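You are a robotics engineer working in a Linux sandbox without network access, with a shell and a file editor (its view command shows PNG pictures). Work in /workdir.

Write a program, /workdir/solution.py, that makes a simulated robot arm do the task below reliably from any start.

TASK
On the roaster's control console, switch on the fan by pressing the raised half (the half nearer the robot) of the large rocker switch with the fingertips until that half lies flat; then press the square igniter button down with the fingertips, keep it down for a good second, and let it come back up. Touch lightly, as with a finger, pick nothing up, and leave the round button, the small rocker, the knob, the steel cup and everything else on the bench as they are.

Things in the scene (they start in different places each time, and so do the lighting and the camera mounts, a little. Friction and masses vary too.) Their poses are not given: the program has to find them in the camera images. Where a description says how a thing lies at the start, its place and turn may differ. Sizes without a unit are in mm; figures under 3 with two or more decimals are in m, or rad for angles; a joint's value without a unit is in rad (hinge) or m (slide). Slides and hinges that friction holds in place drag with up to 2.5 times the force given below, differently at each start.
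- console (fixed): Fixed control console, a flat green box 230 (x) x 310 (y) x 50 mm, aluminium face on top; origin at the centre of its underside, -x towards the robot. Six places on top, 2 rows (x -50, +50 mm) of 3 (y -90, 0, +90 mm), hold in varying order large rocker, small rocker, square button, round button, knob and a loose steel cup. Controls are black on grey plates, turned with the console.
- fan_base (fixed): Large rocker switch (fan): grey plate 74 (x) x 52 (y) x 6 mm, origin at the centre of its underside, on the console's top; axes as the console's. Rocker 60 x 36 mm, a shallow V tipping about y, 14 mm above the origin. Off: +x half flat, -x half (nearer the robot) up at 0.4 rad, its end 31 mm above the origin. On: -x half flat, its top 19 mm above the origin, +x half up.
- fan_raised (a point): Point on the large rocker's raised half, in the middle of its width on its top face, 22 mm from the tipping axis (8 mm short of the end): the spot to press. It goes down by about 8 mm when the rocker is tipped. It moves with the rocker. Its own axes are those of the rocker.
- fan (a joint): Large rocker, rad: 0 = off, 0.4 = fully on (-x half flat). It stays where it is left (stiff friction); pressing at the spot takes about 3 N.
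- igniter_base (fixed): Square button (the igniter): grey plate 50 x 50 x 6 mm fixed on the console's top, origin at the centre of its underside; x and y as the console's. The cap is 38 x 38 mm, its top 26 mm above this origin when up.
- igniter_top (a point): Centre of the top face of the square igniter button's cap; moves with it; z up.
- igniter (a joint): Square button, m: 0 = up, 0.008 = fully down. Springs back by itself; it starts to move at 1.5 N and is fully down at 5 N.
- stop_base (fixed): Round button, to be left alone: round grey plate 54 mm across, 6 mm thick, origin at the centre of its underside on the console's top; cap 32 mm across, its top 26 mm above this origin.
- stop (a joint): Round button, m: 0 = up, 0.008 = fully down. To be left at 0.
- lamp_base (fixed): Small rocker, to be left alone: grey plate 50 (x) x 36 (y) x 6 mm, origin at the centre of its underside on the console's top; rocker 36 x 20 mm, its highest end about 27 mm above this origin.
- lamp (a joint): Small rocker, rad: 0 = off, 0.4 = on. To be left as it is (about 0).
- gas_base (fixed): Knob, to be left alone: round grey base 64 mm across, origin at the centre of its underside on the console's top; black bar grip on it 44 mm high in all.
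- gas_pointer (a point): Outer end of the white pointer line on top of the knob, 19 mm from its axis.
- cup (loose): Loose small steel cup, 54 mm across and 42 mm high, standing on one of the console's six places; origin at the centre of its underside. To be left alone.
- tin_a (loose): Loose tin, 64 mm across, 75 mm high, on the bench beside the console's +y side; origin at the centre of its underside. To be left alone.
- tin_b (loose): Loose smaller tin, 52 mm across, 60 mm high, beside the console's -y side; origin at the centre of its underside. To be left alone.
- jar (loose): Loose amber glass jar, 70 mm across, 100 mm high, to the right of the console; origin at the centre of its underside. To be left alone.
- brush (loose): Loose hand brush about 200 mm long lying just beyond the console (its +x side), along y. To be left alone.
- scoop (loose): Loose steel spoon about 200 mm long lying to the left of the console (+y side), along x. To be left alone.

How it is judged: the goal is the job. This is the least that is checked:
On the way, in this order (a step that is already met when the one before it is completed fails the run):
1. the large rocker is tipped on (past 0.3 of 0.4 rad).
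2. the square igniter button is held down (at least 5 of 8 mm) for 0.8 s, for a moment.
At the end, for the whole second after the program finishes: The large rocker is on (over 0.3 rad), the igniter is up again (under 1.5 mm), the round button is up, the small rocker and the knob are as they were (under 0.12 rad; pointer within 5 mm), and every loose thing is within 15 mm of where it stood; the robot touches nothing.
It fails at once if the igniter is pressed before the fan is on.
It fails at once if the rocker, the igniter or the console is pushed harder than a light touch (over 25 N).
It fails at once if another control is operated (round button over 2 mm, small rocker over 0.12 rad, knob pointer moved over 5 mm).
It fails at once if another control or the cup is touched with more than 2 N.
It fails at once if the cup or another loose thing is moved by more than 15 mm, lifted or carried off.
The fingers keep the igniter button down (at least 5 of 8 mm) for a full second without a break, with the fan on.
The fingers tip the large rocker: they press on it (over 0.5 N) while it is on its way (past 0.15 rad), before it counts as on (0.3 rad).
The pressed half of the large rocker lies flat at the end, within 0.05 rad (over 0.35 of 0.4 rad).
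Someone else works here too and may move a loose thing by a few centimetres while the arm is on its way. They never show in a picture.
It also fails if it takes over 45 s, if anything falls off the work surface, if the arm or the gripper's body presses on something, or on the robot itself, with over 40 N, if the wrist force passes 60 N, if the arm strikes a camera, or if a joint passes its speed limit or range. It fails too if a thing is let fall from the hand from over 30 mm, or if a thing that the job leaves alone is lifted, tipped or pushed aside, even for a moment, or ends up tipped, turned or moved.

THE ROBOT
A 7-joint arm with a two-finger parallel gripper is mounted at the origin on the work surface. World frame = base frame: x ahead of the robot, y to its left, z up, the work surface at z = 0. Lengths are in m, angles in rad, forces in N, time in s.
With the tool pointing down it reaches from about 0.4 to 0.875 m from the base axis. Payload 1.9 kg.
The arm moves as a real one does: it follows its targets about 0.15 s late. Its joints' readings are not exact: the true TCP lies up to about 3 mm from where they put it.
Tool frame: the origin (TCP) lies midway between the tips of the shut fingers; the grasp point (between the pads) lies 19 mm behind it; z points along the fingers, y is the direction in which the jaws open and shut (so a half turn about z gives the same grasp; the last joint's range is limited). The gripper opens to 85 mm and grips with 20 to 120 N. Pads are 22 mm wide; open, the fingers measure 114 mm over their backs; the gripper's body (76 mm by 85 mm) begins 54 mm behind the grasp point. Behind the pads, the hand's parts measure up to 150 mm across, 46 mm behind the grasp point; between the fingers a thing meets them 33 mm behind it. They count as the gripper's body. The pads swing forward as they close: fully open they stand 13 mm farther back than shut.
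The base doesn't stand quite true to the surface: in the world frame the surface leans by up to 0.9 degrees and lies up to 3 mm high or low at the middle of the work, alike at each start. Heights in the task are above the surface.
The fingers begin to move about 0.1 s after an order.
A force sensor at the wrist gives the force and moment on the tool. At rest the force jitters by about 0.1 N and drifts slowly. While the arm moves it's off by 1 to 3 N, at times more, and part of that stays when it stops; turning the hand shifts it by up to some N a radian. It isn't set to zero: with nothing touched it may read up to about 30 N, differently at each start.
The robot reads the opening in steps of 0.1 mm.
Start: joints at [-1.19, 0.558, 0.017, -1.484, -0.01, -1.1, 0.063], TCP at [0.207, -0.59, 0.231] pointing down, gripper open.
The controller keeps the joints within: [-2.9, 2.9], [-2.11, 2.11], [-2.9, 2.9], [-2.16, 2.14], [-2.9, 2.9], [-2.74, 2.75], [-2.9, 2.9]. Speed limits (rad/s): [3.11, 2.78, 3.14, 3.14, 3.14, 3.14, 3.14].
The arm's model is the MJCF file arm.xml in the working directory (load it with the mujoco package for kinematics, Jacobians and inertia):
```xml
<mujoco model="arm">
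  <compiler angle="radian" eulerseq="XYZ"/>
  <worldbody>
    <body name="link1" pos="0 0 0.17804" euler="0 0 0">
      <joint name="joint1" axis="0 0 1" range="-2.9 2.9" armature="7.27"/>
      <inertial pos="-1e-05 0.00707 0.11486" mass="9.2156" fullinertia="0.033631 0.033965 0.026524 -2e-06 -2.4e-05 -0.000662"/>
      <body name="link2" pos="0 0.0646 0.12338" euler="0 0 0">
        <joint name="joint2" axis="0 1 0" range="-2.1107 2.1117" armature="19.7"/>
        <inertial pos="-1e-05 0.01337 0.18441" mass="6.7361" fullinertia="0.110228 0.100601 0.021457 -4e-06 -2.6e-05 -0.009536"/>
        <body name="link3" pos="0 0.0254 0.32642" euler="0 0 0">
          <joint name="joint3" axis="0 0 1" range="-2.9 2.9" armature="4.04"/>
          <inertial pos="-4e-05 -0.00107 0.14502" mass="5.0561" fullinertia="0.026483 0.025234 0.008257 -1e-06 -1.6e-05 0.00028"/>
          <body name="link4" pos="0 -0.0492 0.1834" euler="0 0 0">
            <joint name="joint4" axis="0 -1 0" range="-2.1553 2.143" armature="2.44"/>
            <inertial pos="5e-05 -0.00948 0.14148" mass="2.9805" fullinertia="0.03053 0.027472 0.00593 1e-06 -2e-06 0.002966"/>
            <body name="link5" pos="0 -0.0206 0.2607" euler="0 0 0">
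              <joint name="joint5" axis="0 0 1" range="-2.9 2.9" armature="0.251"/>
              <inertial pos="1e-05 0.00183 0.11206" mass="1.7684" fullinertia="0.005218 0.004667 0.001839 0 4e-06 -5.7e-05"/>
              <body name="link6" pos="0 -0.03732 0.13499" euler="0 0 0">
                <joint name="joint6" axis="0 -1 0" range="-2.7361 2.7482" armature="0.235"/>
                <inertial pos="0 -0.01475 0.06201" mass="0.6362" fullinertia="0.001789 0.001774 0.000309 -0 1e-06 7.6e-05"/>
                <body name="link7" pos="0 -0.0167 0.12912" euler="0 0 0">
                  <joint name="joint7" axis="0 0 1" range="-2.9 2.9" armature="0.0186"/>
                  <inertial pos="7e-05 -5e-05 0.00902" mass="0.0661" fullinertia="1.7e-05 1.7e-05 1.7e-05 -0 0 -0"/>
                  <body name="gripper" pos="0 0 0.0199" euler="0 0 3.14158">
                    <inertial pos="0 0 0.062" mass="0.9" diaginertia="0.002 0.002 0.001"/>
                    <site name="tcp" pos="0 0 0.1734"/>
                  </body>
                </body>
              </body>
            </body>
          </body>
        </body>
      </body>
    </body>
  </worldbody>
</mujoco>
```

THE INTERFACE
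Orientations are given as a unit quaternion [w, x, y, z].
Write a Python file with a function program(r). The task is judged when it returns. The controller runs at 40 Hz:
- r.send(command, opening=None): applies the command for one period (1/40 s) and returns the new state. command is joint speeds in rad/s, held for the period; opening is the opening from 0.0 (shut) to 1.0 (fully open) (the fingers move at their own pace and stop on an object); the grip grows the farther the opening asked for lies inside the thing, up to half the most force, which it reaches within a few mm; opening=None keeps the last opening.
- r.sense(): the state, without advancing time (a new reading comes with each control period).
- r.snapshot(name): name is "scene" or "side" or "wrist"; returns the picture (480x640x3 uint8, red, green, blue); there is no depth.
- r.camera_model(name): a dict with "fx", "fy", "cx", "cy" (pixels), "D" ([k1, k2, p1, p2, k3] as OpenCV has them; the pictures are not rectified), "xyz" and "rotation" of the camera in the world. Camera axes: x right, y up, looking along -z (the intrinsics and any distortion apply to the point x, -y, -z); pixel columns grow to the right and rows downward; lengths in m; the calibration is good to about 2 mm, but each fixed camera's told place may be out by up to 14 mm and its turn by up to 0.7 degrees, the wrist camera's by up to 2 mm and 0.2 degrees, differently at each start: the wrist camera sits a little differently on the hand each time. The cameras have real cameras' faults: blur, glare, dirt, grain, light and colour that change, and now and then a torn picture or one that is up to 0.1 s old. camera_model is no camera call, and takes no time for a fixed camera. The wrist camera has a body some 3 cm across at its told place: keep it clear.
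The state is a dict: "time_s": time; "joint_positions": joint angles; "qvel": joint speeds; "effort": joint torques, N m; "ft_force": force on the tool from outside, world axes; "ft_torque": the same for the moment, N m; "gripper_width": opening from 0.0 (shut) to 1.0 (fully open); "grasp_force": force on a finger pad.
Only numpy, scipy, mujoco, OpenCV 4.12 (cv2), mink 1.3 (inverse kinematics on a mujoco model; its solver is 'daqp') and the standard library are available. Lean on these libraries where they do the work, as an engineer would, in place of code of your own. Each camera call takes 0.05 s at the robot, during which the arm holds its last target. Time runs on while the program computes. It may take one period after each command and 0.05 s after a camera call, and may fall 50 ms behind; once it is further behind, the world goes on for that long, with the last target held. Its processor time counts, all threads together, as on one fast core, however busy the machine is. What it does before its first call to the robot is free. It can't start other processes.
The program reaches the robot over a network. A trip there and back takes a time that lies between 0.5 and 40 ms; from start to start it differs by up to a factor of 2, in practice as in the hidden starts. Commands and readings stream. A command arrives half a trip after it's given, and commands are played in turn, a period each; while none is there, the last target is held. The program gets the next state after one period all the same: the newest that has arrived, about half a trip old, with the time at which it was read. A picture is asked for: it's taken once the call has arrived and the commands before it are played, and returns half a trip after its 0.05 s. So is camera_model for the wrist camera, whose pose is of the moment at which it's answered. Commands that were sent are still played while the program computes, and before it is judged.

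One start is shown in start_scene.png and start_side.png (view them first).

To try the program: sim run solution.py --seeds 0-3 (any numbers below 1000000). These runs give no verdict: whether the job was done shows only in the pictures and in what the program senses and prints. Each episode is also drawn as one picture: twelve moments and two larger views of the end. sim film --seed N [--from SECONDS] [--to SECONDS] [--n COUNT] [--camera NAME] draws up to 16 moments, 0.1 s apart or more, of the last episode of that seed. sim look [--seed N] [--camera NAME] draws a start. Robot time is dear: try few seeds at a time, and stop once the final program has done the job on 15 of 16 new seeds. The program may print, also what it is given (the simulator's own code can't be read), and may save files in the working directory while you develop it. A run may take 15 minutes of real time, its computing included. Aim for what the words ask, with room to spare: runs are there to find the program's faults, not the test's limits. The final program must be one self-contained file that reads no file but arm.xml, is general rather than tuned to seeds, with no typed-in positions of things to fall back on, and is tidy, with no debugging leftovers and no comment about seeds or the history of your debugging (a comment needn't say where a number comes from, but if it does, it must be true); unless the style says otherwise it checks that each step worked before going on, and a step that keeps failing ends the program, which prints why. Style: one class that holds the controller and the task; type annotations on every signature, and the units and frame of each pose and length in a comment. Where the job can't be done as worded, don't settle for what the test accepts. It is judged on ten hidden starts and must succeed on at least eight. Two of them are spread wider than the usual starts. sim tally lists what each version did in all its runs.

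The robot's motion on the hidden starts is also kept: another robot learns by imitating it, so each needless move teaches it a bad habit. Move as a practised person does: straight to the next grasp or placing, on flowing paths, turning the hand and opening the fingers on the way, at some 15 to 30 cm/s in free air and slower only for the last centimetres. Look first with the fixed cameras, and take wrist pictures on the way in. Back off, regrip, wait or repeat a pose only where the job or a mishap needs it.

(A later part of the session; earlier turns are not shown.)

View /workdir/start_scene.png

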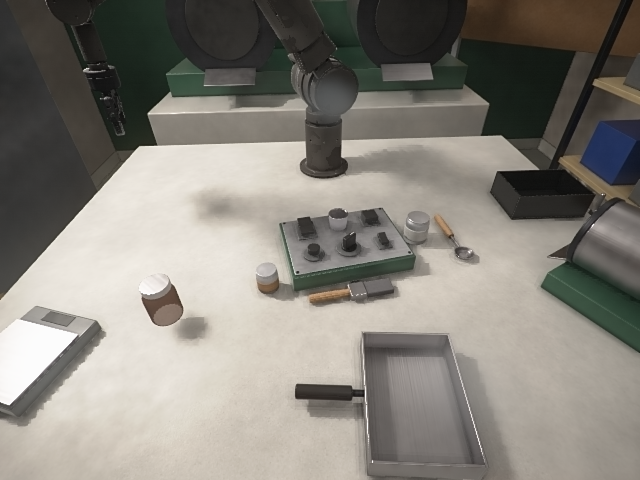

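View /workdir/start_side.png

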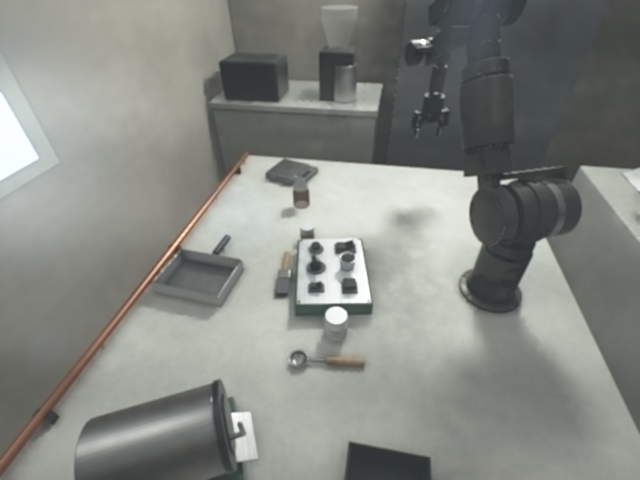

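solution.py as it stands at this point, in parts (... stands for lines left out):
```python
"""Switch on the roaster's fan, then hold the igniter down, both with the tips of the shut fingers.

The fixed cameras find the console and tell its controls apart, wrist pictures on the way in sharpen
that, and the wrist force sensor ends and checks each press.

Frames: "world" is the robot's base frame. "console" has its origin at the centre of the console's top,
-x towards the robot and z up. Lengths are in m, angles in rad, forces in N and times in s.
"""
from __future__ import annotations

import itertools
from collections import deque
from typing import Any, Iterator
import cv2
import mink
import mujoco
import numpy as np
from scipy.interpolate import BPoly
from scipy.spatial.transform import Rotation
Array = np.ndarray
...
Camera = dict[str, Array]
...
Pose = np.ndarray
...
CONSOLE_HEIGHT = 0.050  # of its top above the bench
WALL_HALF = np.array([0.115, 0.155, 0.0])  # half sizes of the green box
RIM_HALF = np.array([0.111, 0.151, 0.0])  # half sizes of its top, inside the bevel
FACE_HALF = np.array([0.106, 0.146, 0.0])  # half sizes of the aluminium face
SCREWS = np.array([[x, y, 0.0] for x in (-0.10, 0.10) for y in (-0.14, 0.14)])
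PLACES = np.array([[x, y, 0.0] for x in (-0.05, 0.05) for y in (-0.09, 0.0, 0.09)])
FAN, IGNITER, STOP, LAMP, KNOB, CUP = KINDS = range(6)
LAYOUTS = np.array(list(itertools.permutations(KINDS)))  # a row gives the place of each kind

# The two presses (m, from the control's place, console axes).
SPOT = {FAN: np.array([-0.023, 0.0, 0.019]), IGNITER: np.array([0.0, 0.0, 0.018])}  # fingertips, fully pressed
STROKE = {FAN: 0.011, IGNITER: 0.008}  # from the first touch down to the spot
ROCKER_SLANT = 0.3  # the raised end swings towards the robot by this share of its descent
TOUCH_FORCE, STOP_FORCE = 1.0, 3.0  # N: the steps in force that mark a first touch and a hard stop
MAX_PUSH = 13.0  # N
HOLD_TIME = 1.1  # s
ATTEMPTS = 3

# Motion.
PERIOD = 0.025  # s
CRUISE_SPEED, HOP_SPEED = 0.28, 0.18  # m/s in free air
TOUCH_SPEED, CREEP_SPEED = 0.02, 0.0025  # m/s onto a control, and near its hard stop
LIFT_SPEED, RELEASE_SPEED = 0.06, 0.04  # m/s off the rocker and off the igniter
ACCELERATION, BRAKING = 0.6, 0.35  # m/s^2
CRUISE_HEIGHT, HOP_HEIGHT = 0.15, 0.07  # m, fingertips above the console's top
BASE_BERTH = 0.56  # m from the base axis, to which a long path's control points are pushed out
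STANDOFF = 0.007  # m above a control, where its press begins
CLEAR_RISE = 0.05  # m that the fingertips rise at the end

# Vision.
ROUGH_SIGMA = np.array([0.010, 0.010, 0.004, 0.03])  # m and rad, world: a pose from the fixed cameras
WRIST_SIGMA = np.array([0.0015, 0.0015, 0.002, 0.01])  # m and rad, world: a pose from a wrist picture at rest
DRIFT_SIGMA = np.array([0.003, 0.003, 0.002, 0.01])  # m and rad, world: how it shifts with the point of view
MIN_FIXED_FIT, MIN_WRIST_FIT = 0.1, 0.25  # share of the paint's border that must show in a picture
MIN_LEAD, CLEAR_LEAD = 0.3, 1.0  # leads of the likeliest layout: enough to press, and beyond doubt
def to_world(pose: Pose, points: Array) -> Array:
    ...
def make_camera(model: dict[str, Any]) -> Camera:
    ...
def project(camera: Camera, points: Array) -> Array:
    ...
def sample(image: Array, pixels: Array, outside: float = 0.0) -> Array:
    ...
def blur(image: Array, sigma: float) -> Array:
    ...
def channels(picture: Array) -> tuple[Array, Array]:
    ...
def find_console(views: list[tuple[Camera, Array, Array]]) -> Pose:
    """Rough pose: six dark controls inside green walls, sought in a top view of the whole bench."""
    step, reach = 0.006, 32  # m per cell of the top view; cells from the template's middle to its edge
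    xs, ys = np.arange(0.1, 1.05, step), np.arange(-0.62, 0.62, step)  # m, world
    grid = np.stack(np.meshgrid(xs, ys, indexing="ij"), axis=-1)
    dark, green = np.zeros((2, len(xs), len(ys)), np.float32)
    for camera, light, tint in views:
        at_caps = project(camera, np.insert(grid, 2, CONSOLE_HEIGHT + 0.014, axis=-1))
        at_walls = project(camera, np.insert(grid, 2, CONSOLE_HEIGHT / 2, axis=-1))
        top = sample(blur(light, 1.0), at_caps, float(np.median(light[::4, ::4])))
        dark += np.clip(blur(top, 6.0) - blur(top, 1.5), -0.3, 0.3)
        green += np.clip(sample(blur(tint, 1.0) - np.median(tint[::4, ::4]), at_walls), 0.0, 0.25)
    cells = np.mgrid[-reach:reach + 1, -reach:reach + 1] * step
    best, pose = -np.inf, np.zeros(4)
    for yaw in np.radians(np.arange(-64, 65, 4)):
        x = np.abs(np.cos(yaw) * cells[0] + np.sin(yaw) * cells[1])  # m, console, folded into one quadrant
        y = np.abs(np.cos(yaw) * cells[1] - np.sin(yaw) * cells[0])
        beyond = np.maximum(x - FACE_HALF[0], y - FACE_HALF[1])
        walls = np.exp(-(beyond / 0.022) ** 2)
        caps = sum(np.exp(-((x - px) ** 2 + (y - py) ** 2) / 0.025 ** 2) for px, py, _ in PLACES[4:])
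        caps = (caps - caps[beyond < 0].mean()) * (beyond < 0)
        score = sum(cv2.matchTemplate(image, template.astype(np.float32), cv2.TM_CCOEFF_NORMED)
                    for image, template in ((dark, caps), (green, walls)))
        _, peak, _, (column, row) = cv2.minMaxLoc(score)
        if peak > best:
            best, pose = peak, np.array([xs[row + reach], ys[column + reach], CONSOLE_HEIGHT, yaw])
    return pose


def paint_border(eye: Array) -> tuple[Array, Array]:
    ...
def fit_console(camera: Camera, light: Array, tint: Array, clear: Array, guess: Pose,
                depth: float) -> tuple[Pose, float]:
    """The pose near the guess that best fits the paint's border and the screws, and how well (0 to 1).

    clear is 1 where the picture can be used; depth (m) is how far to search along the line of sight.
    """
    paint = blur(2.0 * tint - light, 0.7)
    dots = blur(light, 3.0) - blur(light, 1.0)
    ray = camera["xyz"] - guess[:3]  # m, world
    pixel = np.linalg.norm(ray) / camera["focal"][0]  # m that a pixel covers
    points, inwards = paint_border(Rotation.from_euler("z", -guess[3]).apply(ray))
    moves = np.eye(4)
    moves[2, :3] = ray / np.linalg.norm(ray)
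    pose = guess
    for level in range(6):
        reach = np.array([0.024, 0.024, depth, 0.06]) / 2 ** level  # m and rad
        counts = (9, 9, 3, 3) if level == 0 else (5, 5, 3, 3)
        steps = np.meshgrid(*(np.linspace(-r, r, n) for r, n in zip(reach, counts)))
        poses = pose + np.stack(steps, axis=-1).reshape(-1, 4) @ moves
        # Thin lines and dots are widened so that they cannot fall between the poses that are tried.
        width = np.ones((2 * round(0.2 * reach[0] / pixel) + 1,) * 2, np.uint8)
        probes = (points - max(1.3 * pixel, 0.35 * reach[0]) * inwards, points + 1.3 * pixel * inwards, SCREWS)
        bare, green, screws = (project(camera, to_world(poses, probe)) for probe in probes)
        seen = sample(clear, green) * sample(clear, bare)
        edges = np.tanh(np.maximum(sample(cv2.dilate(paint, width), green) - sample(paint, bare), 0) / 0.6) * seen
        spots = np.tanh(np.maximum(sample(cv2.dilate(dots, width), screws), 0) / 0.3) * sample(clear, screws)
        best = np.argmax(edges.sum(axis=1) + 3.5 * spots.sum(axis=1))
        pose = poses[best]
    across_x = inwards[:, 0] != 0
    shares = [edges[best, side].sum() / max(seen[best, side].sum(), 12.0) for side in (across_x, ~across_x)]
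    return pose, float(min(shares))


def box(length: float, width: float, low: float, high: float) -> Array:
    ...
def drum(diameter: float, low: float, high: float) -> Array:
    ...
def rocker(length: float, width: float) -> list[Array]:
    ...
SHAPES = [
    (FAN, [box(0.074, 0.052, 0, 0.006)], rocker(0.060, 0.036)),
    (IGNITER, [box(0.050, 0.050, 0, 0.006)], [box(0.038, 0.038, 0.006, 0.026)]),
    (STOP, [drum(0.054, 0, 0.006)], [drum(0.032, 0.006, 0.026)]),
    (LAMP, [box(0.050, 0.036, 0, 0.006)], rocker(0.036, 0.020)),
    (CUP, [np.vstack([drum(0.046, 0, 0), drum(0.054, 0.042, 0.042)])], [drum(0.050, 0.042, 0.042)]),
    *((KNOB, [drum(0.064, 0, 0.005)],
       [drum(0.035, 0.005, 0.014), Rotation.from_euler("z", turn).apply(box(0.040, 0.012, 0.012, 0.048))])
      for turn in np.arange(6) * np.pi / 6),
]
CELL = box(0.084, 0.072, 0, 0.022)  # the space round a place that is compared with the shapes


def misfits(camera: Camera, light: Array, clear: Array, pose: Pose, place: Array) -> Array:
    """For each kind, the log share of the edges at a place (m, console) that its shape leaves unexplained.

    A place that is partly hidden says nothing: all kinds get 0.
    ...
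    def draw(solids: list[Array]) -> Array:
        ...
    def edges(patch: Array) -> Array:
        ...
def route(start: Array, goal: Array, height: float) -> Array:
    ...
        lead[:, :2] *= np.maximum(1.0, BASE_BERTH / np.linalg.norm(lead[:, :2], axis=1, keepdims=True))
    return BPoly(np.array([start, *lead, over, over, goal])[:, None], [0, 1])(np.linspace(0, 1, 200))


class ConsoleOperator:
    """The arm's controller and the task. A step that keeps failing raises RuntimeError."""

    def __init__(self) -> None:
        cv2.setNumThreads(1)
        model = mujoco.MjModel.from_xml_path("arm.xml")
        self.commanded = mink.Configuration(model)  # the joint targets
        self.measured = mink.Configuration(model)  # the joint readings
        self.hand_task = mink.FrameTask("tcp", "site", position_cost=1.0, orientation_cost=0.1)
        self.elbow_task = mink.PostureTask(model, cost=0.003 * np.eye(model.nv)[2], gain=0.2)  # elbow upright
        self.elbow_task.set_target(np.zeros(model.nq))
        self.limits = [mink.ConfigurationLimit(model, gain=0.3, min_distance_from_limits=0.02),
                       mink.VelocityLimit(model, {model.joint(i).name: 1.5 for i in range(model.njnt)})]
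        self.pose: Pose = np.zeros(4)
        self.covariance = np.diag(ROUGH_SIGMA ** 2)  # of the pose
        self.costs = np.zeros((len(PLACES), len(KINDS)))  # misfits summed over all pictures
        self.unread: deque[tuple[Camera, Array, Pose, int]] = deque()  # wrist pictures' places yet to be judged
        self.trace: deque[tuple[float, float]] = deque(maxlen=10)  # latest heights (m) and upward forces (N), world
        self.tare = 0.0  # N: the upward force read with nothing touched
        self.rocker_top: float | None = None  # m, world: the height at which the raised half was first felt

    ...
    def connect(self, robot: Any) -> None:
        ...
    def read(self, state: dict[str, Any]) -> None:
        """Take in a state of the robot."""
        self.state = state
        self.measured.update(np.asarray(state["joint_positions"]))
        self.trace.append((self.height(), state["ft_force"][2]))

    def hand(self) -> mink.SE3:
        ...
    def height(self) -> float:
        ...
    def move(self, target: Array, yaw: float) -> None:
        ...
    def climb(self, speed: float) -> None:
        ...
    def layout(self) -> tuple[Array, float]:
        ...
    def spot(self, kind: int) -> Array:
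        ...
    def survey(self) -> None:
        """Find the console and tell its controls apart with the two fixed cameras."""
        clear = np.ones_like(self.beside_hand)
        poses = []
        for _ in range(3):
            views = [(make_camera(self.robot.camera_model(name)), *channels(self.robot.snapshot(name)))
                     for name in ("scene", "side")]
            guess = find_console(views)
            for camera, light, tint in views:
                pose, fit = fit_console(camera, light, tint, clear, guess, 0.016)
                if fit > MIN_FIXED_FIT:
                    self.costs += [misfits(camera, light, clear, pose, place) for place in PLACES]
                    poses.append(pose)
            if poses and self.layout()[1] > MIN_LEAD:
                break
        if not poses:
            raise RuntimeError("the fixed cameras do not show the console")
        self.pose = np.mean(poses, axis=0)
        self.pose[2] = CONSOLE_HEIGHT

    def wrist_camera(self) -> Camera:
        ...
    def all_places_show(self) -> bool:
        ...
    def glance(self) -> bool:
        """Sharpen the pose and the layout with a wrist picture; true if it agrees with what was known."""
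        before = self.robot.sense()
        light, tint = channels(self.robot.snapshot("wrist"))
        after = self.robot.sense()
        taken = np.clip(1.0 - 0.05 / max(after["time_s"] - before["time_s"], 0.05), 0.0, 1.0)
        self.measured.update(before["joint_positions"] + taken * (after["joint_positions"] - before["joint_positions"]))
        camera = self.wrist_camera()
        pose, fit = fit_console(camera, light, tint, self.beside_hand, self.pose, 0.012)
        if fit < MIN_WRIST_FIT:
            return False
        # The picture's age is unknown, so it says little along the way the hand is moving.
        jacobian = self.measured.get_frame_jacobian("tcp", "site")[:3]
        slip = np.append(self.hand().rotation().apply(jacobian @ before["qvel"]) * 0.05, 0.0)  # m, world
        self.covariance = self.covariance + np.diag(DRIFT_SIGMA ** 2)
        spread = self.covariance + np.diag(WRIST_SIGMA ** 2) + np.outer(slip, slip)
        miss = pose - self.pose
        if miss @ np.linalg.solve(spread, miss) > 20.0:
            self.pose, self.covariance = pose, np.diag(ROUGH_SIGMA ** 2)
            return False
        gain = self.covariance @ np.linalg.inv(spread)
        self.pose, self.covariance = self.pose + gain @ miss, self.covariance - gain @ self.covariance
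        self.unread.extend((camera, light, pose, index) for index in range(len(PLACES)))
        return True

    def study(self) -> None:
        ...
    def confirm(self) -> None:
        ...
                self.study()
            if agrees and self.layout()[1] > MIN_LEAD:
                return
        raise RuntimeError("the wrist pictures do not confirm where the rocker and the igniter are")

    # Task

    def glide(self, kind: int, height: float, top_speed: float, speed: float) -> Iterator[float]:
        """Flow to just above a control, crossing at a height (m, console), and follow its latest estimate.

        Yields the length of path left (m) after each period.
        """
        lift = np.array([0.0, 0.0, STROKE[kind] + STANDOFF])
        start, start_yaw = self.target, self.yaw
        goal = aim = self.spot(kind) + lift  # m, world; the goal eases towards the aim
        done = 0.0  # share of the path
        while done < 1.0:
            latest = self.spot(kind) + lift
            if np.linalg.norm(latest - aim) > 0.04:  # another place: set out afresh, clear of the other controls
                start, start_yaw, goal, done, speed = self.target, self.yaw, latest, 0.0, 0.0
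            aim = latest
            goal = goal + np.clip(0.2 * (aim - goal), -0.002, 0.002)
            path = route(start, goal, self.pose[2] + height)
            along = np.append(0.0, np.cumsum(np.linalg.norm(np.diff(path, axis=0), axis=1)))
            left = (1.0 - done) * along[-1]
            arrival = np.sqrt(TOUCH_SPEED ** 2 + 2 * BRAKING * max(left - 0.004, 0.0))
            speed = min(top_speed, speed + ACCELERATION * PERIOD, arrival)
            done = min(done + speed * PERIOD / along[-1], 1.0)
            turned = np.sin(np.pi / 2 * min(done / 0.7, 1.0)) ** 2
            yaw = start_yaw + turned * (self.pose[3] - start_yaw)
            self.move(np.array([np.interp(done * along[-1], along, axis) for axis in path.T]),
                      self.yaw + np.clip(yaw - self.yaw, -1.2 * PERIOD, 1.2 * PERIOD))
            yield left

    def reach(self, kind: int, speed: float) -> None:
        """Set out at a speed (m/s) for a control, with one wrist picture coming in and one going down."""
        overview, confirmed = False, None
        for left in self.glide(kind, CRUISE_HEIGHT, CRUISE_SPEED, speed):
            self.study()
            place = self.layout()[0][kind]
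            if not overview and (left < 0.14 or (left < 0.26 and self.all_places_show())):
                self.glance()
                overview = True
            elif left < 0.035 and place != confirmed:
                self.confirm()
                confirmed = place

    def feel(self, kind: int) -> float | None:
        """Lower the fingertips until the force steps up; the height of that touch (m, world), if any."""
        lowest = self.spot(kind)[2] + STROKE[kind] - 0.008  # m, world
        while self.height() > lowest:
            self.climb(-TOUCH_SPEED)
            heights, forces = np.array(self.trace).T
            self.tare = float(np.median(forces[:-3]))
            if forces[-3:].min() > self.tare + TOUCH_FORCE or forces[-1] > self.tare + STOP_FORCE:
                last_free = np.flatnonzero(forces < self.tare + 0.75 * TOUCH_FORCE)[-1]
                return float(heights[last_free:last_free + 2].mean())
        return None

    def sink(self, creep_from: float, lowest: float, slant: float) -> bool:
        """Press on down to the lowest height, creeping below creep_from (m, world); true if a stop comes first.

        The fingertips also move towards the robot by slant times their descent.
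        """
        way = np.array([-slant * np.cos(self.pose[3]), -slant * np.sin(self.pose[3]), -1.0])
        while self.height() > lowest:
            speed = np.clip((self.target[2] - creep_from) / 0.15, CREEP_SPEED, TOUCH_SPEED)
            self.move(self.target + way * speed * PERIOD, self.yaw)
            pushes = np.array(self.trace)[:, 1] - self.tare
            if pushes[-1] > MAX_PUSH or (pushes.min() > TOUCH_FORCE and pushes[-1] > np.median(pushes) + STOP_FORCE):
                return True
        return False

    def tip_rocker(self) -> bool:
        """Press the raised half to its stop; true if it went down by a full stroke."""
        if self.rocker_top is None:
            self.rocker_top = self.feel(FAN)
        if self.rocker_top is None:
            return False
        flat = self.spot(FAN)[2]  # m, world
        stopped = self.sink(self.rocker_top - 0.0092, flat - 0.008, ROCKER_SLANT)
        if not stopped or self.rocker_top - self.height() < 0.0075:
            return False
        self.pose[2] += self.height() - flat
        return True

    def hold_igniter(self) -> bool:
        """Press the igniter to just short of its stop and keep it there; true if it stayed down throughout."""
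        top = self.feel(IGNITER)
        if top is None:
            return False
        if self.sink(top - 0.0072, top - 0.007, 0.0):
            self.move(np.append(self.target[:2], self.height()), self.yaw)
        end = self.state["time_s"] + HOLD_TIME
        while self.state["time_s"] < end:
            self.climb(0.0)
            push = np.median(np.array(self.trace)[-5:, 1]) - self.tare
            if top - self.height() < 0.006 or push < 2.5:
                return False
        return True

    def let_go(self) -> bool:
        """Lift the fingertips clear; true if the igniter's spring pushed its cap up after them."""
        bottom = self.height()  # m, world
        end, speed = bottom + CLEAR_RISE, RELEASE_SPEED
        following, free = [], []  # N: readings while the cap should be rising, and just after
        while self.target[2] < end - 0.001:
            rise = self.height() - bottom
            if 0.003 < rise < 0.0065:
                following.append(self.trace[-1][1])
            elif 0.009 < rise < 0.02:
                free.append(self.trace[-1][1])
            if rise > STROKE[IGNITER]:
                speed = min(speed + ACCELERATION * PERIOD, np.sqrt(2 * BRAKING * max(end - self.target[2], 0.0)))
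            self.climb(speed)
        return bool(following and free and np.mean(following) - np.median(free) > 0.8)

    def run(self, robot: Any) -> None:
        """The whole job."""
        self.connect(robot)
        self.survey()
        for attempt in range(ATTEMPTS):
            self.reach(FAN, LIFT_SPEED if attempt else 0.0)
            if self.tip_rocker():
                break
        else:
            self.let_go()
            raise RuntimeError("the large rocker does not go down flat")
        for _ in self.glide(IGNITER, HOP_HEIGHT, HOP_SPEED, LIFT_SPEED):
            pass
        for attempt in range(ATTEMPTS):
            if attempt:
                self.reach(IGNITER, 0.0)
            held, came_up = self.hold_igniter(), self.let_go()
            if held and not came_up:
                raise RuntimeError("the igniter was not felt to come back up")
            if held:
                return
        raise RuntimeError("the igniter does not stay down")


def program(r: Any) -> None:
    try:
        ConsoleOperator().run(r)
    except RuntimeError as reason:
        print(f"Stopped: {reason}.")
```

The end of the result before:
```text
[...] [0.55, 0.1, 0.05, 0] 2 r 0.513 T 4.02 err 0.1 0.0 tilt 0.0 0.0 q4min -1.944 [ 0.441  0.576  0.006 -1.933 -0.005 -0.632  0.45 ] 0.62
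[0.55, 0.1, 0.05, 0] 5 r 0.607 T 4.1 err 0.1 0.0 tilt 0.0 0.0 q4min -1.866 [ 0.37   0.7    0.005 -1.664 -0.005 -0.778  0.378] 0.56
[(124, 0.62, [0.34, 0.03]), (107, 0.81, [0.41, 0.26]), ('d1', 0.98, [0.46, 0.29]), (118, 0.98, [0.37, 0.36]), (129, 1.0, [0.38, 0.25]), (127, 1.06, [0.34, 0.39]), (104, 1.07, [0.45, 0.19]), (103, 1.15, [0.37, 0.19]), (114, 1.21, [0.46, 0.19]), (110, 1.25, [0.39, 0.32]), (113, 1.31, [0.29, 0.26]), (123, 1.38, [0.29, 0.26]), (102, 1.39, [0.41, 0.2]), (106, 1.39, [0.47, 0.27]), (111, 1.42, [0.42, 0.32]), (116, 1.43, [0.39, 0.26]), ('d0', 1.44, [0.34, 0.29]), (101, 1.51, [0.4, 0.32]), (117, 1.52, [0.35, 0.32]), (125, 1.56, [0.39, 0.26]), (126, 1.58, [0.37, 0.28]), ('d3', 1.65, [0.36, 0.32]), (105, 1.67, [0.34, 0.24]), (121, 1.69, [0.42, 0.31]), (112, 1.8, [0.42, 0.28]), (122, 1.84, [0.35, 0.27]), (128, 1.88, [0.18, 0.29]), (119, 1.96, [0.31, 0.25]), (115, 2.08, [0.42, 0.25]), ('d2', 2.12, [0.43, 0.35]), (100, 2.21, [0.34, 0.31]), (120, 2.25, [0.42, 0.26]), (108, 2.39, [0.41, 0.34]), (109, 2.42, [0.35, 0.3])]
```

```bash
cd /workdir; python mkdev.py; cat dev.py > fault.py; cat >> fault.py <<'E'

def _once(name, nth=1):
    h=getattr(ConsoleOperator,name); n=[0]
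    def w(self,*a):
        o=h(self,*a); n[0]+=1
        return False if n[0]==nth else o
    setattr(ConsoleOperator,name,w)
_once('tip_rocker'); _once('hold_igniter'); _once('glance',2)
_s=ConsoleOperator.survey
def _sv(self):
    _s(self); l=self.layout()[0]; self.costs[[l[0],l[1]]]=self.costs[[l[1],l[0]]]; self.costs*=0.2; self.pose[:2]+=[0.008,-0.008]
ConsoleOperator.survey=_sv
E
sim run dev.py --seeds 116; sim run fault.py --seeds 104
```

```text
seed 116: ran (11.59 s, 0.16 s of it while the program computed)
  peaks (forces smoothed over 0.04 s; joint_speed as a share of its limit): {'wrist_N': 10.27, 'joint_speed': 0.21}
  printed:
      fit 0.024 [0.4716 0.0036 0.0497 0.1696] 0.44
      fit 0.02 [0.4703 0.0169 0.0644 0.1584] 0.26
    survey None cpu 0.194 t 0.27 z 230.41 [0.4709 0.0102 0.05   0.164 ] [0 4 3 1 2 5] 1.89 0
      fit 0.025 [0.4693 0.0027 0.0534 0.179 ] 0.39
    glance True cpu 0.035 t 2.32 z 198.42 [0.47   0.0086 0.052  0.1776] [0 4 3 1 2 5] 1.89 80
      fit 0.021 [0.4696 0.0038 0.051  0.1758] 0.66
    glance True cpu 0.033 t 2.82 z 149.63 [0.4696 0.0036 0.0523 0.1764] [0 4 3 1 2 5] 3.24 98
    feel 0.07695672319745576 cpu 0.049 t 4.17 z 76.21 152
    sink True cpu 0.084 t 5.57 z 66.62 208
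    tip_rocker True cpu 0.134 t 5.57 z 66.62 [0.4696 0.0036 0.0476 0.1764] [0 4 3 1 2 5] 4.86 208
    feel 0.07614601177778844 cpu 0.033 t 7.67 z 75.0 292
    sink False cpu 0.042 t 8.37 z 69.1 320
    hold_igniter True cpu 0.149 t 9.47 z 68.61 364
    let_go True cpu 0.047 t 10.29 z 110.33 397
    data/r_012.pkl
seed 116 drawn, picture: /workdir/pics/film_14_116.png
1 run
seed 104: ran (21.6 s, 0.15 s of it while the program computed)
  peaks (forces smoothed over 0.04 s; joint_speed as a share of its limit): {'wrist_N': 15.65, 'joint_speed': 0.2}
  printed:
      fit 0.027 [ 0.4733  0.0392  0.0418 -0.3228] 0.46
      fit 0.024 [ 0.4606  0.0425  0.0547 -0.3247] 0.27
    survey None cpu 0.206 t 0.26 z 230.38 [ 0.475   0.0329  0.05   -0.3238] [5 4 2 1 3 0] 0.56 0
      fit 0.023 [ 0.4727  0.0322  0.0538 -0.32  ] 0.61
    glance True cpu 0.034 t 3.13 z 194.92 [ 0.4731  0.0344  0.0529 -0.3203] [5 4 2 1 3 0] 0.56 113
      fit 0.024 [ 0.4747  0.0323  0.0522 -0.3185] 0.75
    glance False cpu 0.04 t 4.13 z 154.03 [ 0.4744  0.0325  0.053  -0.3191] [4 5 2 1 3 0] 1.66 151
      fit 0.027 [ 0.4747  0.0322  0.0526 -0.3191] 0.71
    glance True cpu 0.033 t 4.19 z 142.99 [ 0.4747  0.0322  0.0529 -0.3191] [4 5 2 1 3 0] 1.66 151
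    feel 0.07916180621719333 cpu 0.046 t 5.47 z 78.48 202
    sink True cpu 0.087 t 6.94 z 68.7 261
    tip_rocker False cpu 0.134 t 6.94 z 68.7 [ 0.4747  0.0322  0.0497 -0.3191] [4 5 2 1 3 0] 4.01 261
      fit 0.026 [ 0.4739  0.0317  0.0524 -0.3154] 0.51
    glance True cpu 0.038 t 7.49 z 125.57 [ 0.474   0.0318  0.0499 -0.3168] [4 5 2 1 3 0] 4.01 281
      fit 0.029 [ 0.4744  0.0321  0.0526 -0.3187] 0.69
    glance True cpu 0.04 t 7.99 z 143.78 [ 0.4742  0.0321  0.0502 -0.318 ] [4 5 2 1 3 0] 5.14 299
    sink True cpu 0.138 t 10.82 z 68.62 412
    tip_rocker True cpu 0.138 t 10.82 z 68.62 [ 0.4742  0.0321  0.0496 -0.318 ] [4 5 2 1 3 0] 6.22 412
    feel 0.0770807869267065 cpu 0.033 t 12.64 z 75.97 485
    sink False cpu 0.052 t 13.52 z 70.07 520
    hold_igniter False cpu 0.152 t 14.62 z 69.49 564
    let_go True cpu 0.047 t 15.47 z 111.54 598
      fit 0.026 [ 0.4758  0.0323  0.0534 -0.3198] 0.5
    glance True cpu 0.033 t 15.94 z 146.44 [ 0.4755  0.0322  0.0504 -0.3191] [4 5 2 1 3 0] 6.22 615
      fit 0.023 [ 0.476   0.0324  0.0535 -0.3191] 0.52
    glance True cpu 0.03 t 16.45 z 143.54 [ 0.4758  0.0323  0.0508 -0.3191] [4 5 2 1 3 0] 6.22 633
    feel 0.07718880959114408 cpu 0.033 t 17.55 z 75.99 677
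    sink False cpu 0.048 t 18.38 z 70.16 710
    hold_igniter True cpu 0.148 t 19.48 z 69.76 754
    let_go True cpu 0.042 t 20.3 z 111.31 787
    data/r_013.pkl
seed 104 drawn, picture: /workdir/pics/film_15_104.png
1 run
```

```bash
cd /workdir; python - <<'E'
import pickle,glob,numpy as np
print(max(np.abs(c['D']).max() for f in glob.glob('data/*.pkl') for c in pickle.load(open(f,'rb'))['cams'].values()))
s=open('solution.py').read()
def rep(a,b):
    global s
    assert s.count(a)==1,(a,s.count(a)); s=s.replace(a,b)
a=s.index("# The two presses"); b=s.index("# Motion.")
s=s[:a]+'''# The two presses. SPOT is where the fingertips are when a control is fully down (m from its place, console axes).
SPOT = {FAN: np.array([-0.023, 0.0, 0.019]), IGNITER: np.array([0.0, 0.0, 0.018])}
STROKE = {FAN: 0.010, IGNITER: 0.008}  # m along world z, from the first touch to the hard stop
MIN_STROKE = {FAN: 0.0075, IGNITER: 0.006}  # m along world z: a press that goes less deep has failed
SHORT_OF_STOP = 0.001  # m along world z: the creep is ordered from here, and the igniter is held here
HEIGHT_DOUBT = 0.010  # m along world z that a control may lie lower than it looks
ROCKER_SLANT = 0.3  # the raised end swings towards the robot by this share of its descent
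TOUCH_FORCE, STOP_FORCE = 1.0, 3.0  # N: the steps in force that mark a first touch and a hard stop
SPRING_FORCE, MAX_PUSH = 2.5, 13.0  # N: the least that a held igniter pushes back; the most that is pushed
HOLD_TIME = 1.1  # s
ATTEMPTS = 3

'''+s[b:]
a=s.index("    def __init__"); b=s.index("    def read(")
s=s[:a]+'''    def __init__(self, robot: Any) -> None:
        cv2.setNumThreads(1)
        model = mujoco.MjModel.from_xml_path("arm.xml")
        self.commanded = mink.Configuration(model)  # the joint targets
        self.measured = mink.Configuration(model)  # the joint readings
        self.hand_task = mink.FrameTask("tcp", "site", position_cost=1.0, orientation_cost=0.1)
        self.elbow_task = mink.PostureTask(model, cost=0.003 * np.eye(model.nv)[2], gain=0.2)  # elbow upright
        self.elbow_task.set_target(np.zeros(model.nq))
        self.limits = [mink.ConfigurationLimit(model, gain=0.3, min_distance_from_limits=0.02),
                       mink.VelocityLimit(model, {model.joint(i).name: JOINT_SPEED for i in range(model.njnt)})]

        self.pose: Pose = np.zeros(4)  # m and rad, world: the console, set by survey()
        self.covariance = np.diag(ROUGH_SIGMA ** 2)  # of that pose
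        self.costs = np.zeros((len(PLACES), len(KINDS)))  # misfits summed over all pictures
        self.unread: deque[tuple[Camera, Array, Pose, int]] = deque()  # wrist pictures' places yet to be judged
        self.trace: deque[tuple[float, float]] = deque(maxlen=10)  # latest heights (m) and upward forces (N), world
        self.tare = 0.0  # N: the upward force read with nothing touched
        self.rocker_top: float | None = None  # m, world: the height at which the raised half was first felt
        self.time = 0.0  # s, of the latest state

        self.robot = robot
        self.read(robot.sense())
        self.commanded.update(self.measured.q)
        turn = self.hand().rotation().as_matrix()  # tool axes, world
        self.target = self.hand().translation()  # m, world: where the fingertips are told to be
        self.yaw = float(np.arctan2(turn[1, 0], turn[0, 0]))  # rad, world: told heading of the tool's x axis

        wrist = make_camera(robot.camera_model("wrist"))
        self.wrist = wrist | {"xyz": turn.T @ (wrist["xyz"] - self.target), "axes": turn.T @ wrist["axes"]}  # m, tool
        tip = project(wrist, self.target)  # pixels; the hand hides a wedge of the picture below it
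        rows, columns = np.mgrid[:480, :640]
        self.beside_hand = (rows < tip[1] - 14 + 0.35 * np.abs(columns - tip[0])).astype(np.float32)

    # Arm

'''+s[b:]
rep("        self.state = state\n",'        self.time = state["time_s"]\n')
rep("ACCELERATION, BRAKING =","TURN_SPEED, JOINT_SPEED = 1.2, 1.5  # rad/s\nACCELERATION, BRAKING =")
rep("-1.2 * PERIOD, 1.2 * PERIOD","-TURN_SPEED * PERIOD, TURN_SPEED * PERIOD")
rep('''-x towards the robot and z up. Lengths''','''-x towards the robot and z up. "tool" has its origin between the fingertips and z along the fingers.
Lengths''')
rep('''        taken = np.clip(1.0 - 0.05 / max(after["time_s"] - before["time_s"], 0.05), 0.0, 1.0)
        self.measured.update(before["joint_positions"] + taken * (after["joint_positions"] - before["joint_positions"]))
''','''        early = CAMERA_TIME / max(after["time_s"] - before["time_s"], CAMERA_TIME)  # it is taken as the call begins
        self.measured.update(early * before["joint_positions"] + (1.0 - early) * after["joint_positions"])
''')
rep("self.beside_hand, self.pose, 0.012)","self.beside_hand, self.pose, WRIST_DEPTH)")
rep("clear, guess, 0.016)","clear, guess, FIXED_DEPTH)")
rep('* 0.05, 0.0)  # m, world','* AGE_SIGMA, 0.0)  # m, world')
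rep("# Vision.\n","# Vision.\nCAMERA_TIME, AGE_SIGMA = 0.05, 0.05  # s: what a camera call takes; the doubt about a picture's age\nFIXED_DEPTH, WRIST_DEPTH = 0.016, 0.012  # m along the line of sight, over which a pose is sought\n")
rep("        if miss @ np.linalg.solve(spread, miss) > 20.0:\n","        if miss @ np.linalg.solve(spread, miss) > 20.0:  # a contradiction: the next picture decides\n")
rep("        clear = np.ones_like(self.beside_hand)\n        poses = []\n        for _ in range(3):","        clear = np.ones_like(self.beside_hand)\n        poses = []  # m and rad, world\n        for _ in range(ATTEMPTS):")
a=s.index("    def glide(")
s=s[:a]+'''    def glide(self, kind: int, height: float, top_speed: float, speed: float) -> Iterator[float]:
        """Flow to just above a control, crossing at a height (m, console), and follow its latest estimate.

        Sets out at speed, cruises at top_speed (m/s), and yields the length of path left (m) each period.
        """
        lift = np.array([0.0, 0.0, STROKE[kind] + STANDOFF])  # m, world axes
        start, start_yaw = self.target, self.yaw  # m and rad, world
        goal = aim = self.spot(kind) + lift  # m, world; the goal eases towards the aim
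        done = 0.0  # share of the path
        while done < 1.0:
            latest = self.spot(kind) + lift  # m, world
            if np.linalg.norm(latest - aim) > 0.04:  # m: another place, so set out afresh, clear of the controls
                start, start_yaw, goal, done, speed = self.target, self.yaw, latest, 0.0, 0.0
            aim = latest
            goal = goal + np.clip(0.2 * (aim - goal), -0.002, 0.002)  # m per period
            path = route(start, goal, self.pose[2] + height)
            along = np.append(0.0, np.cumsum(np.linalg.norm(np.diff(path, axis=0), axis=1)))  # m
            left = (1.0 - done) * along[-1]  # m
            arrival = np.sqrt(TOUCH_SPEED ** 2 + 2 * BRAKING * max(left - 0.004, 0.0))  # slow for the last 0.004 m
            speed = min(top_speed, speed + ACCELERATION * PERIOD, arrival)
            done = min(done + speed * PERIOD / along[-1], 1.0)
            turned = np.sin(np.pi / 2 * min(done / 0.7, 1.0)) ** 2
            yaw = start_yaw + turned * (self.pose[3] - start_yaw)  # rad, world
            self.move(np.array([np.interp(done * along[-1], along, axis) for axis in path.T]),
                      self.yaw + np.clip(yaw - self.yaw, -TURN_SPEED * PERIOD, TURN_SPEED * PERIOD))
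            yield left

    def reach(self, kind: int, speed: float) -> None:
        """Set out at a speed (m/s) for a control, with one wrist picture coming in and one going down."""
        overview, confirmed = False, None
        for left in self.glide(kind, CRUISE_HEIGHT, CRUISE_SPEED, speed):  # m of path
            self.study()
            place = self.layout()[0][kind]
            if not overview and (left < 0.14 or (left < 0.26 and self.all_places_show())):
                self.glance()
                overview = True
            elif left < 0.035 and place != confirmed:
                self.confirm()
                confirmed = place

    def feel(self, kind: int) -> float | None:
        """Lower the fingertips until the force steps up; the height of that touch (m, world), if any."""
        lowest = self.spot(kind)[2] + STROKE[kind] - HEIGHT_DOUBT  # m, world
        while self.height() > lowest:
            self.climb(-TOUCH_SPEED)
            heights, forces = np.array(self.trace).T
            self.tare = float(np.median(forces[:-3]))
            if forces[-3:].min() > self.tare + TOUCH_FORCE or forces[-1] > self.tare + STOP_FORCE:
                last_free = np.flatnonzero(forces < self.tare + 0.75 * TOUCH_FORCE)[-1]
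                return float(heights[last_free:last_free + 2].mean())
        return None

    def sink(self, creep_from: float, lowest: float, slant: float) -> bool:
        """Press on down to the lowest height, creeping below creep_from (m, world); true if a stop comes first.

        The stops and the arm are so stiff that only a creep keeps the touch light. The fingertips also
        move towards the robot by slant times their descent.
        """
        way = np.array([-slant * np.cos(self.pose[3]), -slant * np.sin(self.pose[3]), -1.0])  # world axes
        while self.height() > lowest:
            speed = np.clip((self.target[2] - creep_from) / ARM_LAG, CREEP_SPEED, TOUCH_SPEED)
            self.move(self.target + way * speed * PERIOD, self.yaw)
            pushes = np.array(self.trace)[:, 1] - self.tare
            if pushes[-1] > MAX_PUSH or (pushes.min() > TOUCH_FORCE and pushes[-1] > np.median(pushes) + STOP_FORCE):
                return True
        return False

    def tip_rocker(self) -> bool:
        """Press the raised half to its stop; true if it went down by a full stroke."""
        if self.rocker_top is None:
            self.rocker_top = self.feel(FAN)
        if self.rocker_top is None:
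            return False
        flat = self.spot(FAN)[2]  # m, world, as the cameras have it
        stopped = self.sink(self.rocker_top - STROKE[FAN] + SHORT_OF_STOP, flat - HEIGHT_DOUBT, ROCKER_SLANT)
        stroke = self.rocker_top - self.height()  # m, world z
        if not stopped or stroke < MIN_STROKE[FAN]:
            return False
        self.pose[2] += self.height() - flat  # the touch tells the console's height better
        print(f"Fan on: the rocker went down {stroke * 1000:.1f} mm to its stop.")
        return True

    def hold_igniter(self) -> bool:
        """Press the igniter to just short of its stop and keep it there; true if it stayed down throughout."""
        top = self.feel(IGNITER)  # m, world
        if top is None:
            return False
        down = top - STROKE[IGNITER] + SHORT_OF_STOP  # m, world
        if self.sink(down, down, 0.0):
            self.move(np.append(self.target[:2], self.height()), self.yaw)  # on the stop: push no farther
        end = self.time + HOLD_TIME
        while self.time < end:
            self.climb(0.0)
            push = np.median(np.array(self.trace)[-5:, 1]) - self.tare
            if top - self.height() < MIN_STROKE[IGNITER] or push < SPRING_FORCE:
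                return False
        print(f"Igniter held {(top - self.height()) * 1000:.1f} mm down with {push:.1f} N for {HOLD_TIME} s.")
        return True

    def let_go(self) -> bool:
        """Lift the fingertips clear; true if a spring pushed the control up after them."""
        bottom = self.height()  # m, world
        end, speed = bottom + CLEAR_RISE, RELEASE_SPEED  # m, world; m/s
        following, free = [], []  # N: readings while the igniter's cap should be rising, and just after
        while self.target[2] < end - 0.001:  # m
            rise = self.height() - bottom  # m, world z
            if 0.003 < rise < 0.0065:
                following.append(self.trace[-1][1])
            elif 0.009 < rise < 0.02:
                free.append(self.trace[-1][1])
            if rise > STROKE[IGNITER]:
                speed = min(speed + ACCELERATION * PERIOD, np.sqrt(2 * BRAKING * (end - self.target[2])))
            self.climb(speed)
        return bool(following and free and np.mean(following) - np.median(free) > 0.75 * TOUCH_FORCE)

    def switch_on_fan(self) -> None:
        """Reach the large rocker and tip it, looking again after a press that fails."""
        for attempt in range(ATTEMPTS):
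            self.reach(FAN, LIFT_SPEED if attempt else 0.0)
            if self.tip_rocker():
                return
        self.let_go()
        raise RuntimeError("the large rocker does not go down flat")

    def ignite(self) -> None:
        """Hop over to the igniter, hold it down and let it up, looking again after a press that fails."""
        for _ in self.glide(IGNITER, HOP_HEIGHT, HOP_SPEED, LIFT_SPEED):
            pass
        for attempt in range(ATTEMPTS):
            if attempt:
                self.reach(IGNITER, 0.0)
            held = self.hold_igniter()
            came_up = self.let_go()
            if held and came_up:
                return
            if held:
                raise RuntimeError("the igniter was not felt to come back up")
        raise RuntimeError("the igniter does not stay down")

    def run(self) -> None:
        """The whole job."""
        self.survey()
        self.switch_on_fan()
        self.ignite()


def program(r: Any) -> None:
    """Do the job with the robot r, or print why it stopped."""
    try:
        ConsoleOperator(r).run()
    except RuntimeError as reason:
        print(f"Stopped: {reason}.")
    else:
        print("Done: the igniter is up again and the hand is clear.")
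'''
rep("PERIOD = 0.025  # s\n","PERIOD, ARM_LAG = 0.025, 0.15  # s\n")
rep("STANDOFF = 0.007  # m above a control","STANDOFF = 0.007  # m along world z above a control")
rep("# m that the fingertips rise","# m along world z that the fingertips rise")
rep("# the space round a place","# m, console axes: the space round a place")
rep("/ 2 ** level  # m and rad","/ 2 ** level  # m and rad, along the moves")
rep("    moves = np.eye(4)\n","    moves = np.eye(4)  # world x, world y, the line of sight, yaw\n")
rep("    for camera, light, tint in views:\n        at_caps","    for camera, light, tint in views:  # sampled at the heights (m, world) of the caps and of the walls\n        at_caps")
rep("* step\n    best, pose","* step  # m, world axes\n    best, pose")
open('solution.py','w').write(s)
E
awk 'length>120' solution.py; sed -n 1,75p solution.py; sed -n 235,375p solution.py; sim run solution.py --seeds 5000-5003
```

```text
0.0
"""Switch on the roaster's fan, then hold the igniter down, both with the tips of the shut fingers.

The fixed cameras find the console and tell its controls apart, wrist pictures on the way in sharpen
that, and the wrist force sensor ends and checks each press.

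Frames: "world" is the robot's base frame. "console" has its origin at the centre of the console's top,
-x towards the robot and z up. "tool" has its origin between the fingertips and z along the fingers.
Lengths are in m, angles in rad, forces in N and times in s.
"""
from __future__ import annotations

import itertools
from collections import deque
from typing import Any, Iterator

import cv2
import mink
import mujoco
import numpy as np
from scipy.interpolate import BPoly
from scipy.spatial.transform import Rotation

Array = np.ndarray
# A camera: "xyz" (m, world), "axes" (columns right, down, ahead; world), "focal" and "centre" (pixels).
Camera = dict[str, Array]
# A console pose: [x, y, z, yaw] of the console frame (m and rad, world).
Pose = np.ndarray

# The console (m, console frame).
CONSOLE_HEIGHT = 0.050  # of its top above the bench
WALL_HALF = np.array([0.115, 0.155, 0.0])  # half sizes of the green box
RIM_HALF = np.array([0.111, 0.151, 0.0])  # half sizes of its top, inside the bevel
FACE_HALF = np.array([0.106, 0.146, 0.0])  # half sizes of the aluminium face
SCREWS = np.array([[x, y, 0.0] for x in (-0.10, 0.10) for y in (-0.14, 0.14)])
PLACES = np.array([[x, y, 0.0] for x in (-0.05, 0.05) for y in (-0.09, 0.0, 0.09)])
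FAN, IGNITER, STOP, LAMP, KNOB, CUP = KINDS = range(6)
LAYOUTS = np.array(list(itertools.permutations(KINDS)))  # a row gives the place of each kind

# The two presses. SPOT is where the fingertips are when a control is fully down (m from its place, console axes).
SPOT = {FAN: np.array([-0.023, 0.0, 0.019]), IGNITER: np.array([0.0, 0.0, 0.018])}
STROKE = {FAN: 0.010, IGNITER: 0.008}  # m along world z, from the first touch to the hard stop
MIN_STROKE = {FAN: 0.0075, IGNITER: 0.006}  # m along world z: a press that goes less deep has failed
SHORT_OF_STOP = 0.001  # m along world z: the creep is ordered from here, and the igniter is held here
HEIGHT_DOUBT = 0.010  # m along world z that a control may lie lower than it looks
ROCKER_SLANT = 0.3  # the raised end swings towards the robot by this share of its descent
TOUCH_FORCE, STOP_FORCE = 1.0, 3.0  # N: the steps in force that mark a first touch and a hard stop
SPRING_FORCE, MAX_PUSH = 2.5, 13.0  # N: the least that a held igniter pushes back; the most that is pushed
HOLD_TIME = 1.1  # s
ATTEMPTS = 3

# Motion.
PERIOD, ARM_LAG = 0.025, 0.15  # s
CRUISE_SPEED, HOP_SPEED = 0.28, 0.18  # m/s in free air
TOUCH_SPEED, CREEP_SPEED = 0.02, 0.0025  # m/s onto a control, and near its hard stop
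LIFT_SPEED, RELEASE_SPEED = 0.06, 0.04  # m/s off the rocker and off the igniter
TURN_SPEED, JOINT_SPEED = 1.2, 1.5  # rad/s
ACCELERATION, BRAKING = 0.6, 0.35  # m/s^2
CRUISE_HEIGHT, HOP_HEIGHT = 0.15, 0.07  # m, fingertips above the console's top
BASE_BERTH = 0.56  # m from the base axis, to which a long path's control points are pushed out
STANDOFF = 0.007  # m along world z above a control, where its press begins
CLEAR_RISE = 0.05  # m along world z that the fingertips rise at the end

# Vision.
CAMERA_TIME, AGE_SIGMA = 0.05, 0.05  # s: what a camera call takes; the doubt about a picture's age
FIXED_DEPTH, WRIST_DEPTH = 0.016, 0.012  # m along the line of sight, over which a pose is sought
ROUGH_SIGMA = np.array([0.010, 0.010, 0.004, 0.03])  # m and rad, world: a pose from the fixed cameras
WRIST_SIGMA = np.array([0.0015, 0.0015, 0.002, 0.01])  # m and rad, world: a pose from a wrist picture at rest
DRIFT_SIGMA = np.array([0.003, 0.003, 0.002, 0.01])  # m and rad, world: how it shifts with the point of view
MIN_FIXED_FIT, MIN_WRIST_FIT = 0.1, 0.25  # share of the paint's border that must show in a picture
MIN_LEAD, CLEAR_LEAD = 0.3, 1.0  # leads of the likeliest layout: enough to press, and beyond doubt


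def to_world(pose: Pose, points: Array) -> Array:
    """Console-frame points (n, 3) in the world frame (m), for one pose (4,) or for many (m, 4)."""
    x, y, z, yaw = np.moveaxis(pose[..., None], -2, 0)
    def edges(patch: Array) -> Array:
        smooth = blur(patch, 1.0)
        return np.concatenate([cv2.Sobel(smooth, -1, 1, 0)[used], cv2.Sobel(smooth, -1, 0, 1)[used]])

    inside = draw([CELL]) > 0.5
    used = inside & (sample(clear, grid / scale + origin) > 0.99)
    if used.sum() < 0.9 * inside.sum():
        return np.zeros(len(KINDS))
    shifts = itertools.product((-0.8, 0.0, 0.8), repeat=2)
    seen = np.column_stack([edges(sample(light, (grid + shift) / scale + origin)) for shift in shifts])
    shading = np.repeat(np.eye(2), used.sum(), axis=0)
    costs = np.full(len(KINDS), np.inf)
    for kind, lighter, darker in SHAPES:
        basis = np.column_stack([shading, edges(draw(lighter)), edges(draw(darker))])
        left = seen - basis @ np.linalg.lstsq(basis, seen, rcond=None)[0]
        costs[kind] = min(costs[kind], np.log(np.min((left.var(axis=0) + 1e-6) / (seen.var(axis=0) + 1e-6))))
    return costs


def route(start: Array, goal: Array, height: float) -> Array:
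    """Points along a curve (m, world) that crosses at about a height (m, world) and ends straight down.

    From below that height it starts straight up; from above, it bows round the robot's base if it must.
    """
    over = np.append(goal[:2], height)
    if start[2] < height:
        lead = np.tile(np.append(start[:2], height), (2, 1))
    else:
        lead = np.linspace(start, over, 4)[1:3]
        lead[:, :2] *= np.maximum(1.0, BASE_BERTH / np.linalg.norm(lead[:, :2], axis=1, keepdims=True))
    return BPoly(np.array([start, *lead, over, over, goal])[:, None], [0, 1])(np.linspace(0, 1, 200))


class ConsoleOperator:
    """The arm's controller and the task. A step that keeps failing raises RuntimeError."""

    def __init__(self, robot: Any) -> None:
        cv2.setNumThreads(1)
        model = mujoco.MjModel.from_xml_path("arm.xml")
        self.commanded = mink.Configuration(model)  # the joint targets
        self.measured = mink.Configuration(model)  # the joint readings
        self.hand_task = mink.FrameTask("tcp", "site", position_cost=1.0, orientation_cost=0.1)
        self.elbow_task = mink.PostureTask(model, cost=0.003 * np.eye(model.nv)[2], gain=0.2)  # elbow upright
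        self.elbow_task.set_target(np.zeros(model.nq))
        self.limits = [mink.ConfigurationLimit(model, gain=0.3, min_distance_from_limits=0.02),
                       mink.VelocityLimit(model, {model.joint(i).name: JOINT_SPEED for i in range(model.njnt)})]

        self.pose: Pose = np.zeros(4)  # m and rad, world: the console, set by survey()
        self.covariance = np.diag(ROUGH_SIGMA ** 2)  # of that pose
        self.costs = np.zeros((len(PLACES), len(KINDS)))  # misfits summed over all pictures
        self.unread: deque[tuple[Camera, Array, Pose, int]] = deque()  # wrist pictures' places yet to be judged
        self.trace: deque[tuple[float, float]] = deque(maxlen=10)  # latest heights (m) and upward forces (N), world
        self.tare = 0.0  # N: the upward force read with nothing touched
        self.rocker_top: float | None = None  # m, world: the height at which the raised half was first felt
        self.time = 0.0  # s, of the latest state

        self.robot = robot
        self.read(robot.sense())
        self.commanded.update(self.measured.q)
        turn = self.hand().rotation().as_matrix()  # tool axes, world
        self.target = self.hand().translation()  # m, world: where the fingertips are told to be
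        self.yaw = float(np.arctan2(turn[1, 0], turn[0, 0]))  # rad, world: told heading of the tool's x axis

        wrist = make_camera(robot.camera_model("wrist"))
        self.wrist = wrist | {"xyz": turn.T @ (wrist["xyz"] - self.target), "axes": turn.T @ wrist["axes"]}  # m, tool
        tip = project(wrist, self.target)  # pixels; the hand hides a wedge of the picture below it
        rows, columns = np.mgrid[:480, :640]
        self.beside_hand = (rows < tip[1] - 14 + 0.35 * np.abs(columns - tip[0])).astype(np.float32)

    # Arm

    def read(self, state: dict[str, Any]) -> None:
        """Take in a state of the robot."""
        self.time = state["time_s"]
        self.measured.update(np.asarray(state["joint_positions"]))
        self.trace.append((self.height(), state["ft_force"][2]))

    def hand(self) -> mink.SE3:
        """The measured tool frame (m, world)."""
        return self.measured.get_transform_frame_to_world("tcp", "site")

    def height(self) -> float:
        """The measured height of the fingertips (m, world)."""
        return float(self.hand().translation()[2])

    def move(self, target: Array, yaw: float) -> None:
        """One period towards a fingertip position (m, world) and heading (rad, world), fingers down and shut."""
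        self.target, self.yaw = target, yaw
        down = mink.SO3.from_z_radians(yaw) @ mink.SO3.from_x_radians(np.pi)
        self.hand_task.set_target(mink.SE3.from_rotation_and_translation(down, target))
        speeds = mink.solve_ik(self.commanded, [self.hand_task, self.elbow_task], PERIOD, "daqp",
                               damping=1e-5, limits=self.limits)
        self.commanded.integrate_inplace(speeds, PERIOD)
        self.read(self.robot.send(speeds, 0.0))

    def climb(self, speed: float) -> None:
        """One period straight up, or down if the speed (m/s, world z) is negative."""
        self.move(self.target + [0.0, 0.0, speed * PERIOD], self.yaw)

    # Eyes

    def layout(self) -> tuple[Array, float]:
        """The likeliest place of each kind, and its lead over layouts with the fan or the igniter elsewhere."""
        totals = self.costs[LAYOUTS, KINDS].sum(axis=1)
        best = LAYOUTS[np.argmin(totals)]
        rivals = (LAYOUTS[:, [FAN, IGNITER]] != best[[FAN, IGNITER]]).any(axis=1)
        return best, float(totals[rivals].min() - totals.min())

    def spot(self, kind: int) -> Array:
        """Where the fingertips are when the control is fully pressed (m, world)."""
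        return to_world(self.pose, PLACES[self.layout()[0][[kind]]] + SPOT[kind])[0]

    def survey(self) -> None:
        """Find the console and tell its controls apart with the two fixed cameras."""
        clear = np.ones_like(self.beside_hand)
        poses = []  # m and rad, world
        for _ in range(ATTEMPTS):
            views = [(make_camera(self.robot.camera_model(name)), *channels(self.robot.snapshot(name)))
                     for name in ("scene", "side")]
            guess = find_console(views)
            for camera, light, tint in views:
                pose, fit = fit_console(camera, light, tint, clear, guess, FIXED_DEPTH)
                if fit > MIN_FIXED_FIT:
                    self.costs += [misfits(camera, light, clear, pose, place) for place in PLACES]
                    poses.append(pose)
            if poses and self.layout()[1] > MIN_LEAD:
                break
        if not poses:
            raise RuntimeError("the fixed cameras do not show the console")
        self.pose = np.mean(poses, axis=0)
        self.pose[2] = CONSOLE_HEIGHT

    def wrist_camera(self) -> Camera:
        """The wrist camera where the joint readings put it."""
        hand = self.hand()
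        return self.wrist | {"xyz": hand.apply(self.wrist["xyz"]),
                             "axes": hand.rotation().as_matrix() @ self.wrist["axes"]}

    def all_places_show(self) -> bool:
        """Whether a wrist picture taken now would show all six places."""
        corners = to_world(self.pose, (PLACES[:, None] + CELL).reshape(-1, 3))
seed 5000: ran (11.57 s, 0.11 s of it while the program computed)
  peaks (forces smoothed over 0.04 s; joint_speed as a share of its limit): {'wrist_N': 13.09, 'joint_speed': 0.2}
  printed:
    Fan on: the rocker went down 10.0 mm to its stop.
    Igniter held 7.6 mm down with 4.6 N for 1.1 s.
    Done: the igniter is up again and the hand is clear.
seed 5001: ran (12.84 s, 0.11 s of it while the program computed)
  peaks (forces smoothed over 0.04 s; joint_speed as a share of its limit): {'wrist_N': 8.79, 'joint_speed': 0.18}
  printed:
    Fan on: the rocker went down 10.1 mm to its stop.
    Igniter held 7.4 mm down with 4.3 N for 1.1 s.
    Done: the igniter is up again and the hand is clear.
seed 5002: ran (12.02 s, 0.11 s of it while the program computed)
  peaks (forces smoothed over 0.04 s; joint_speed as a share of its limit): {'wrist_N': 8.15, 'joint_speed': 0.18}
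  printed:
    Fan on: the rocker went down 10.6 mm to its stop.
    Igniter held 7.6 mm down with 4.3 N for 1.1 s.
    Done: the igniter is up again and the hand is clear.
seed 5003: ran (10.95 s, 0.12 s of it while the program computed)
  peaks (forces smoothed over 0.04 s; joint_speed as a share of its limit): {'wrist_N': 14.51, 'joint_speed': 0.21}
  printed:
    Fan on: the rocker went down 10.3 mm to its stop.
    Igniter held 7.6 mm down with 5.2 N for 1.1 s.
    Done: the igniter is up again and the hand is clear.
seed 5000 drawn, picture: /workdir/pics/film_19_5000.png
seed 5001 drawn, picture: /workdir/pics/film_19_5001.png
seed 5002 drawn, picture: /workdir/pics/film_19_5002.png
seed 5003 drawn, picture: /workdir/pics/film_19_5003.png
4 run
```

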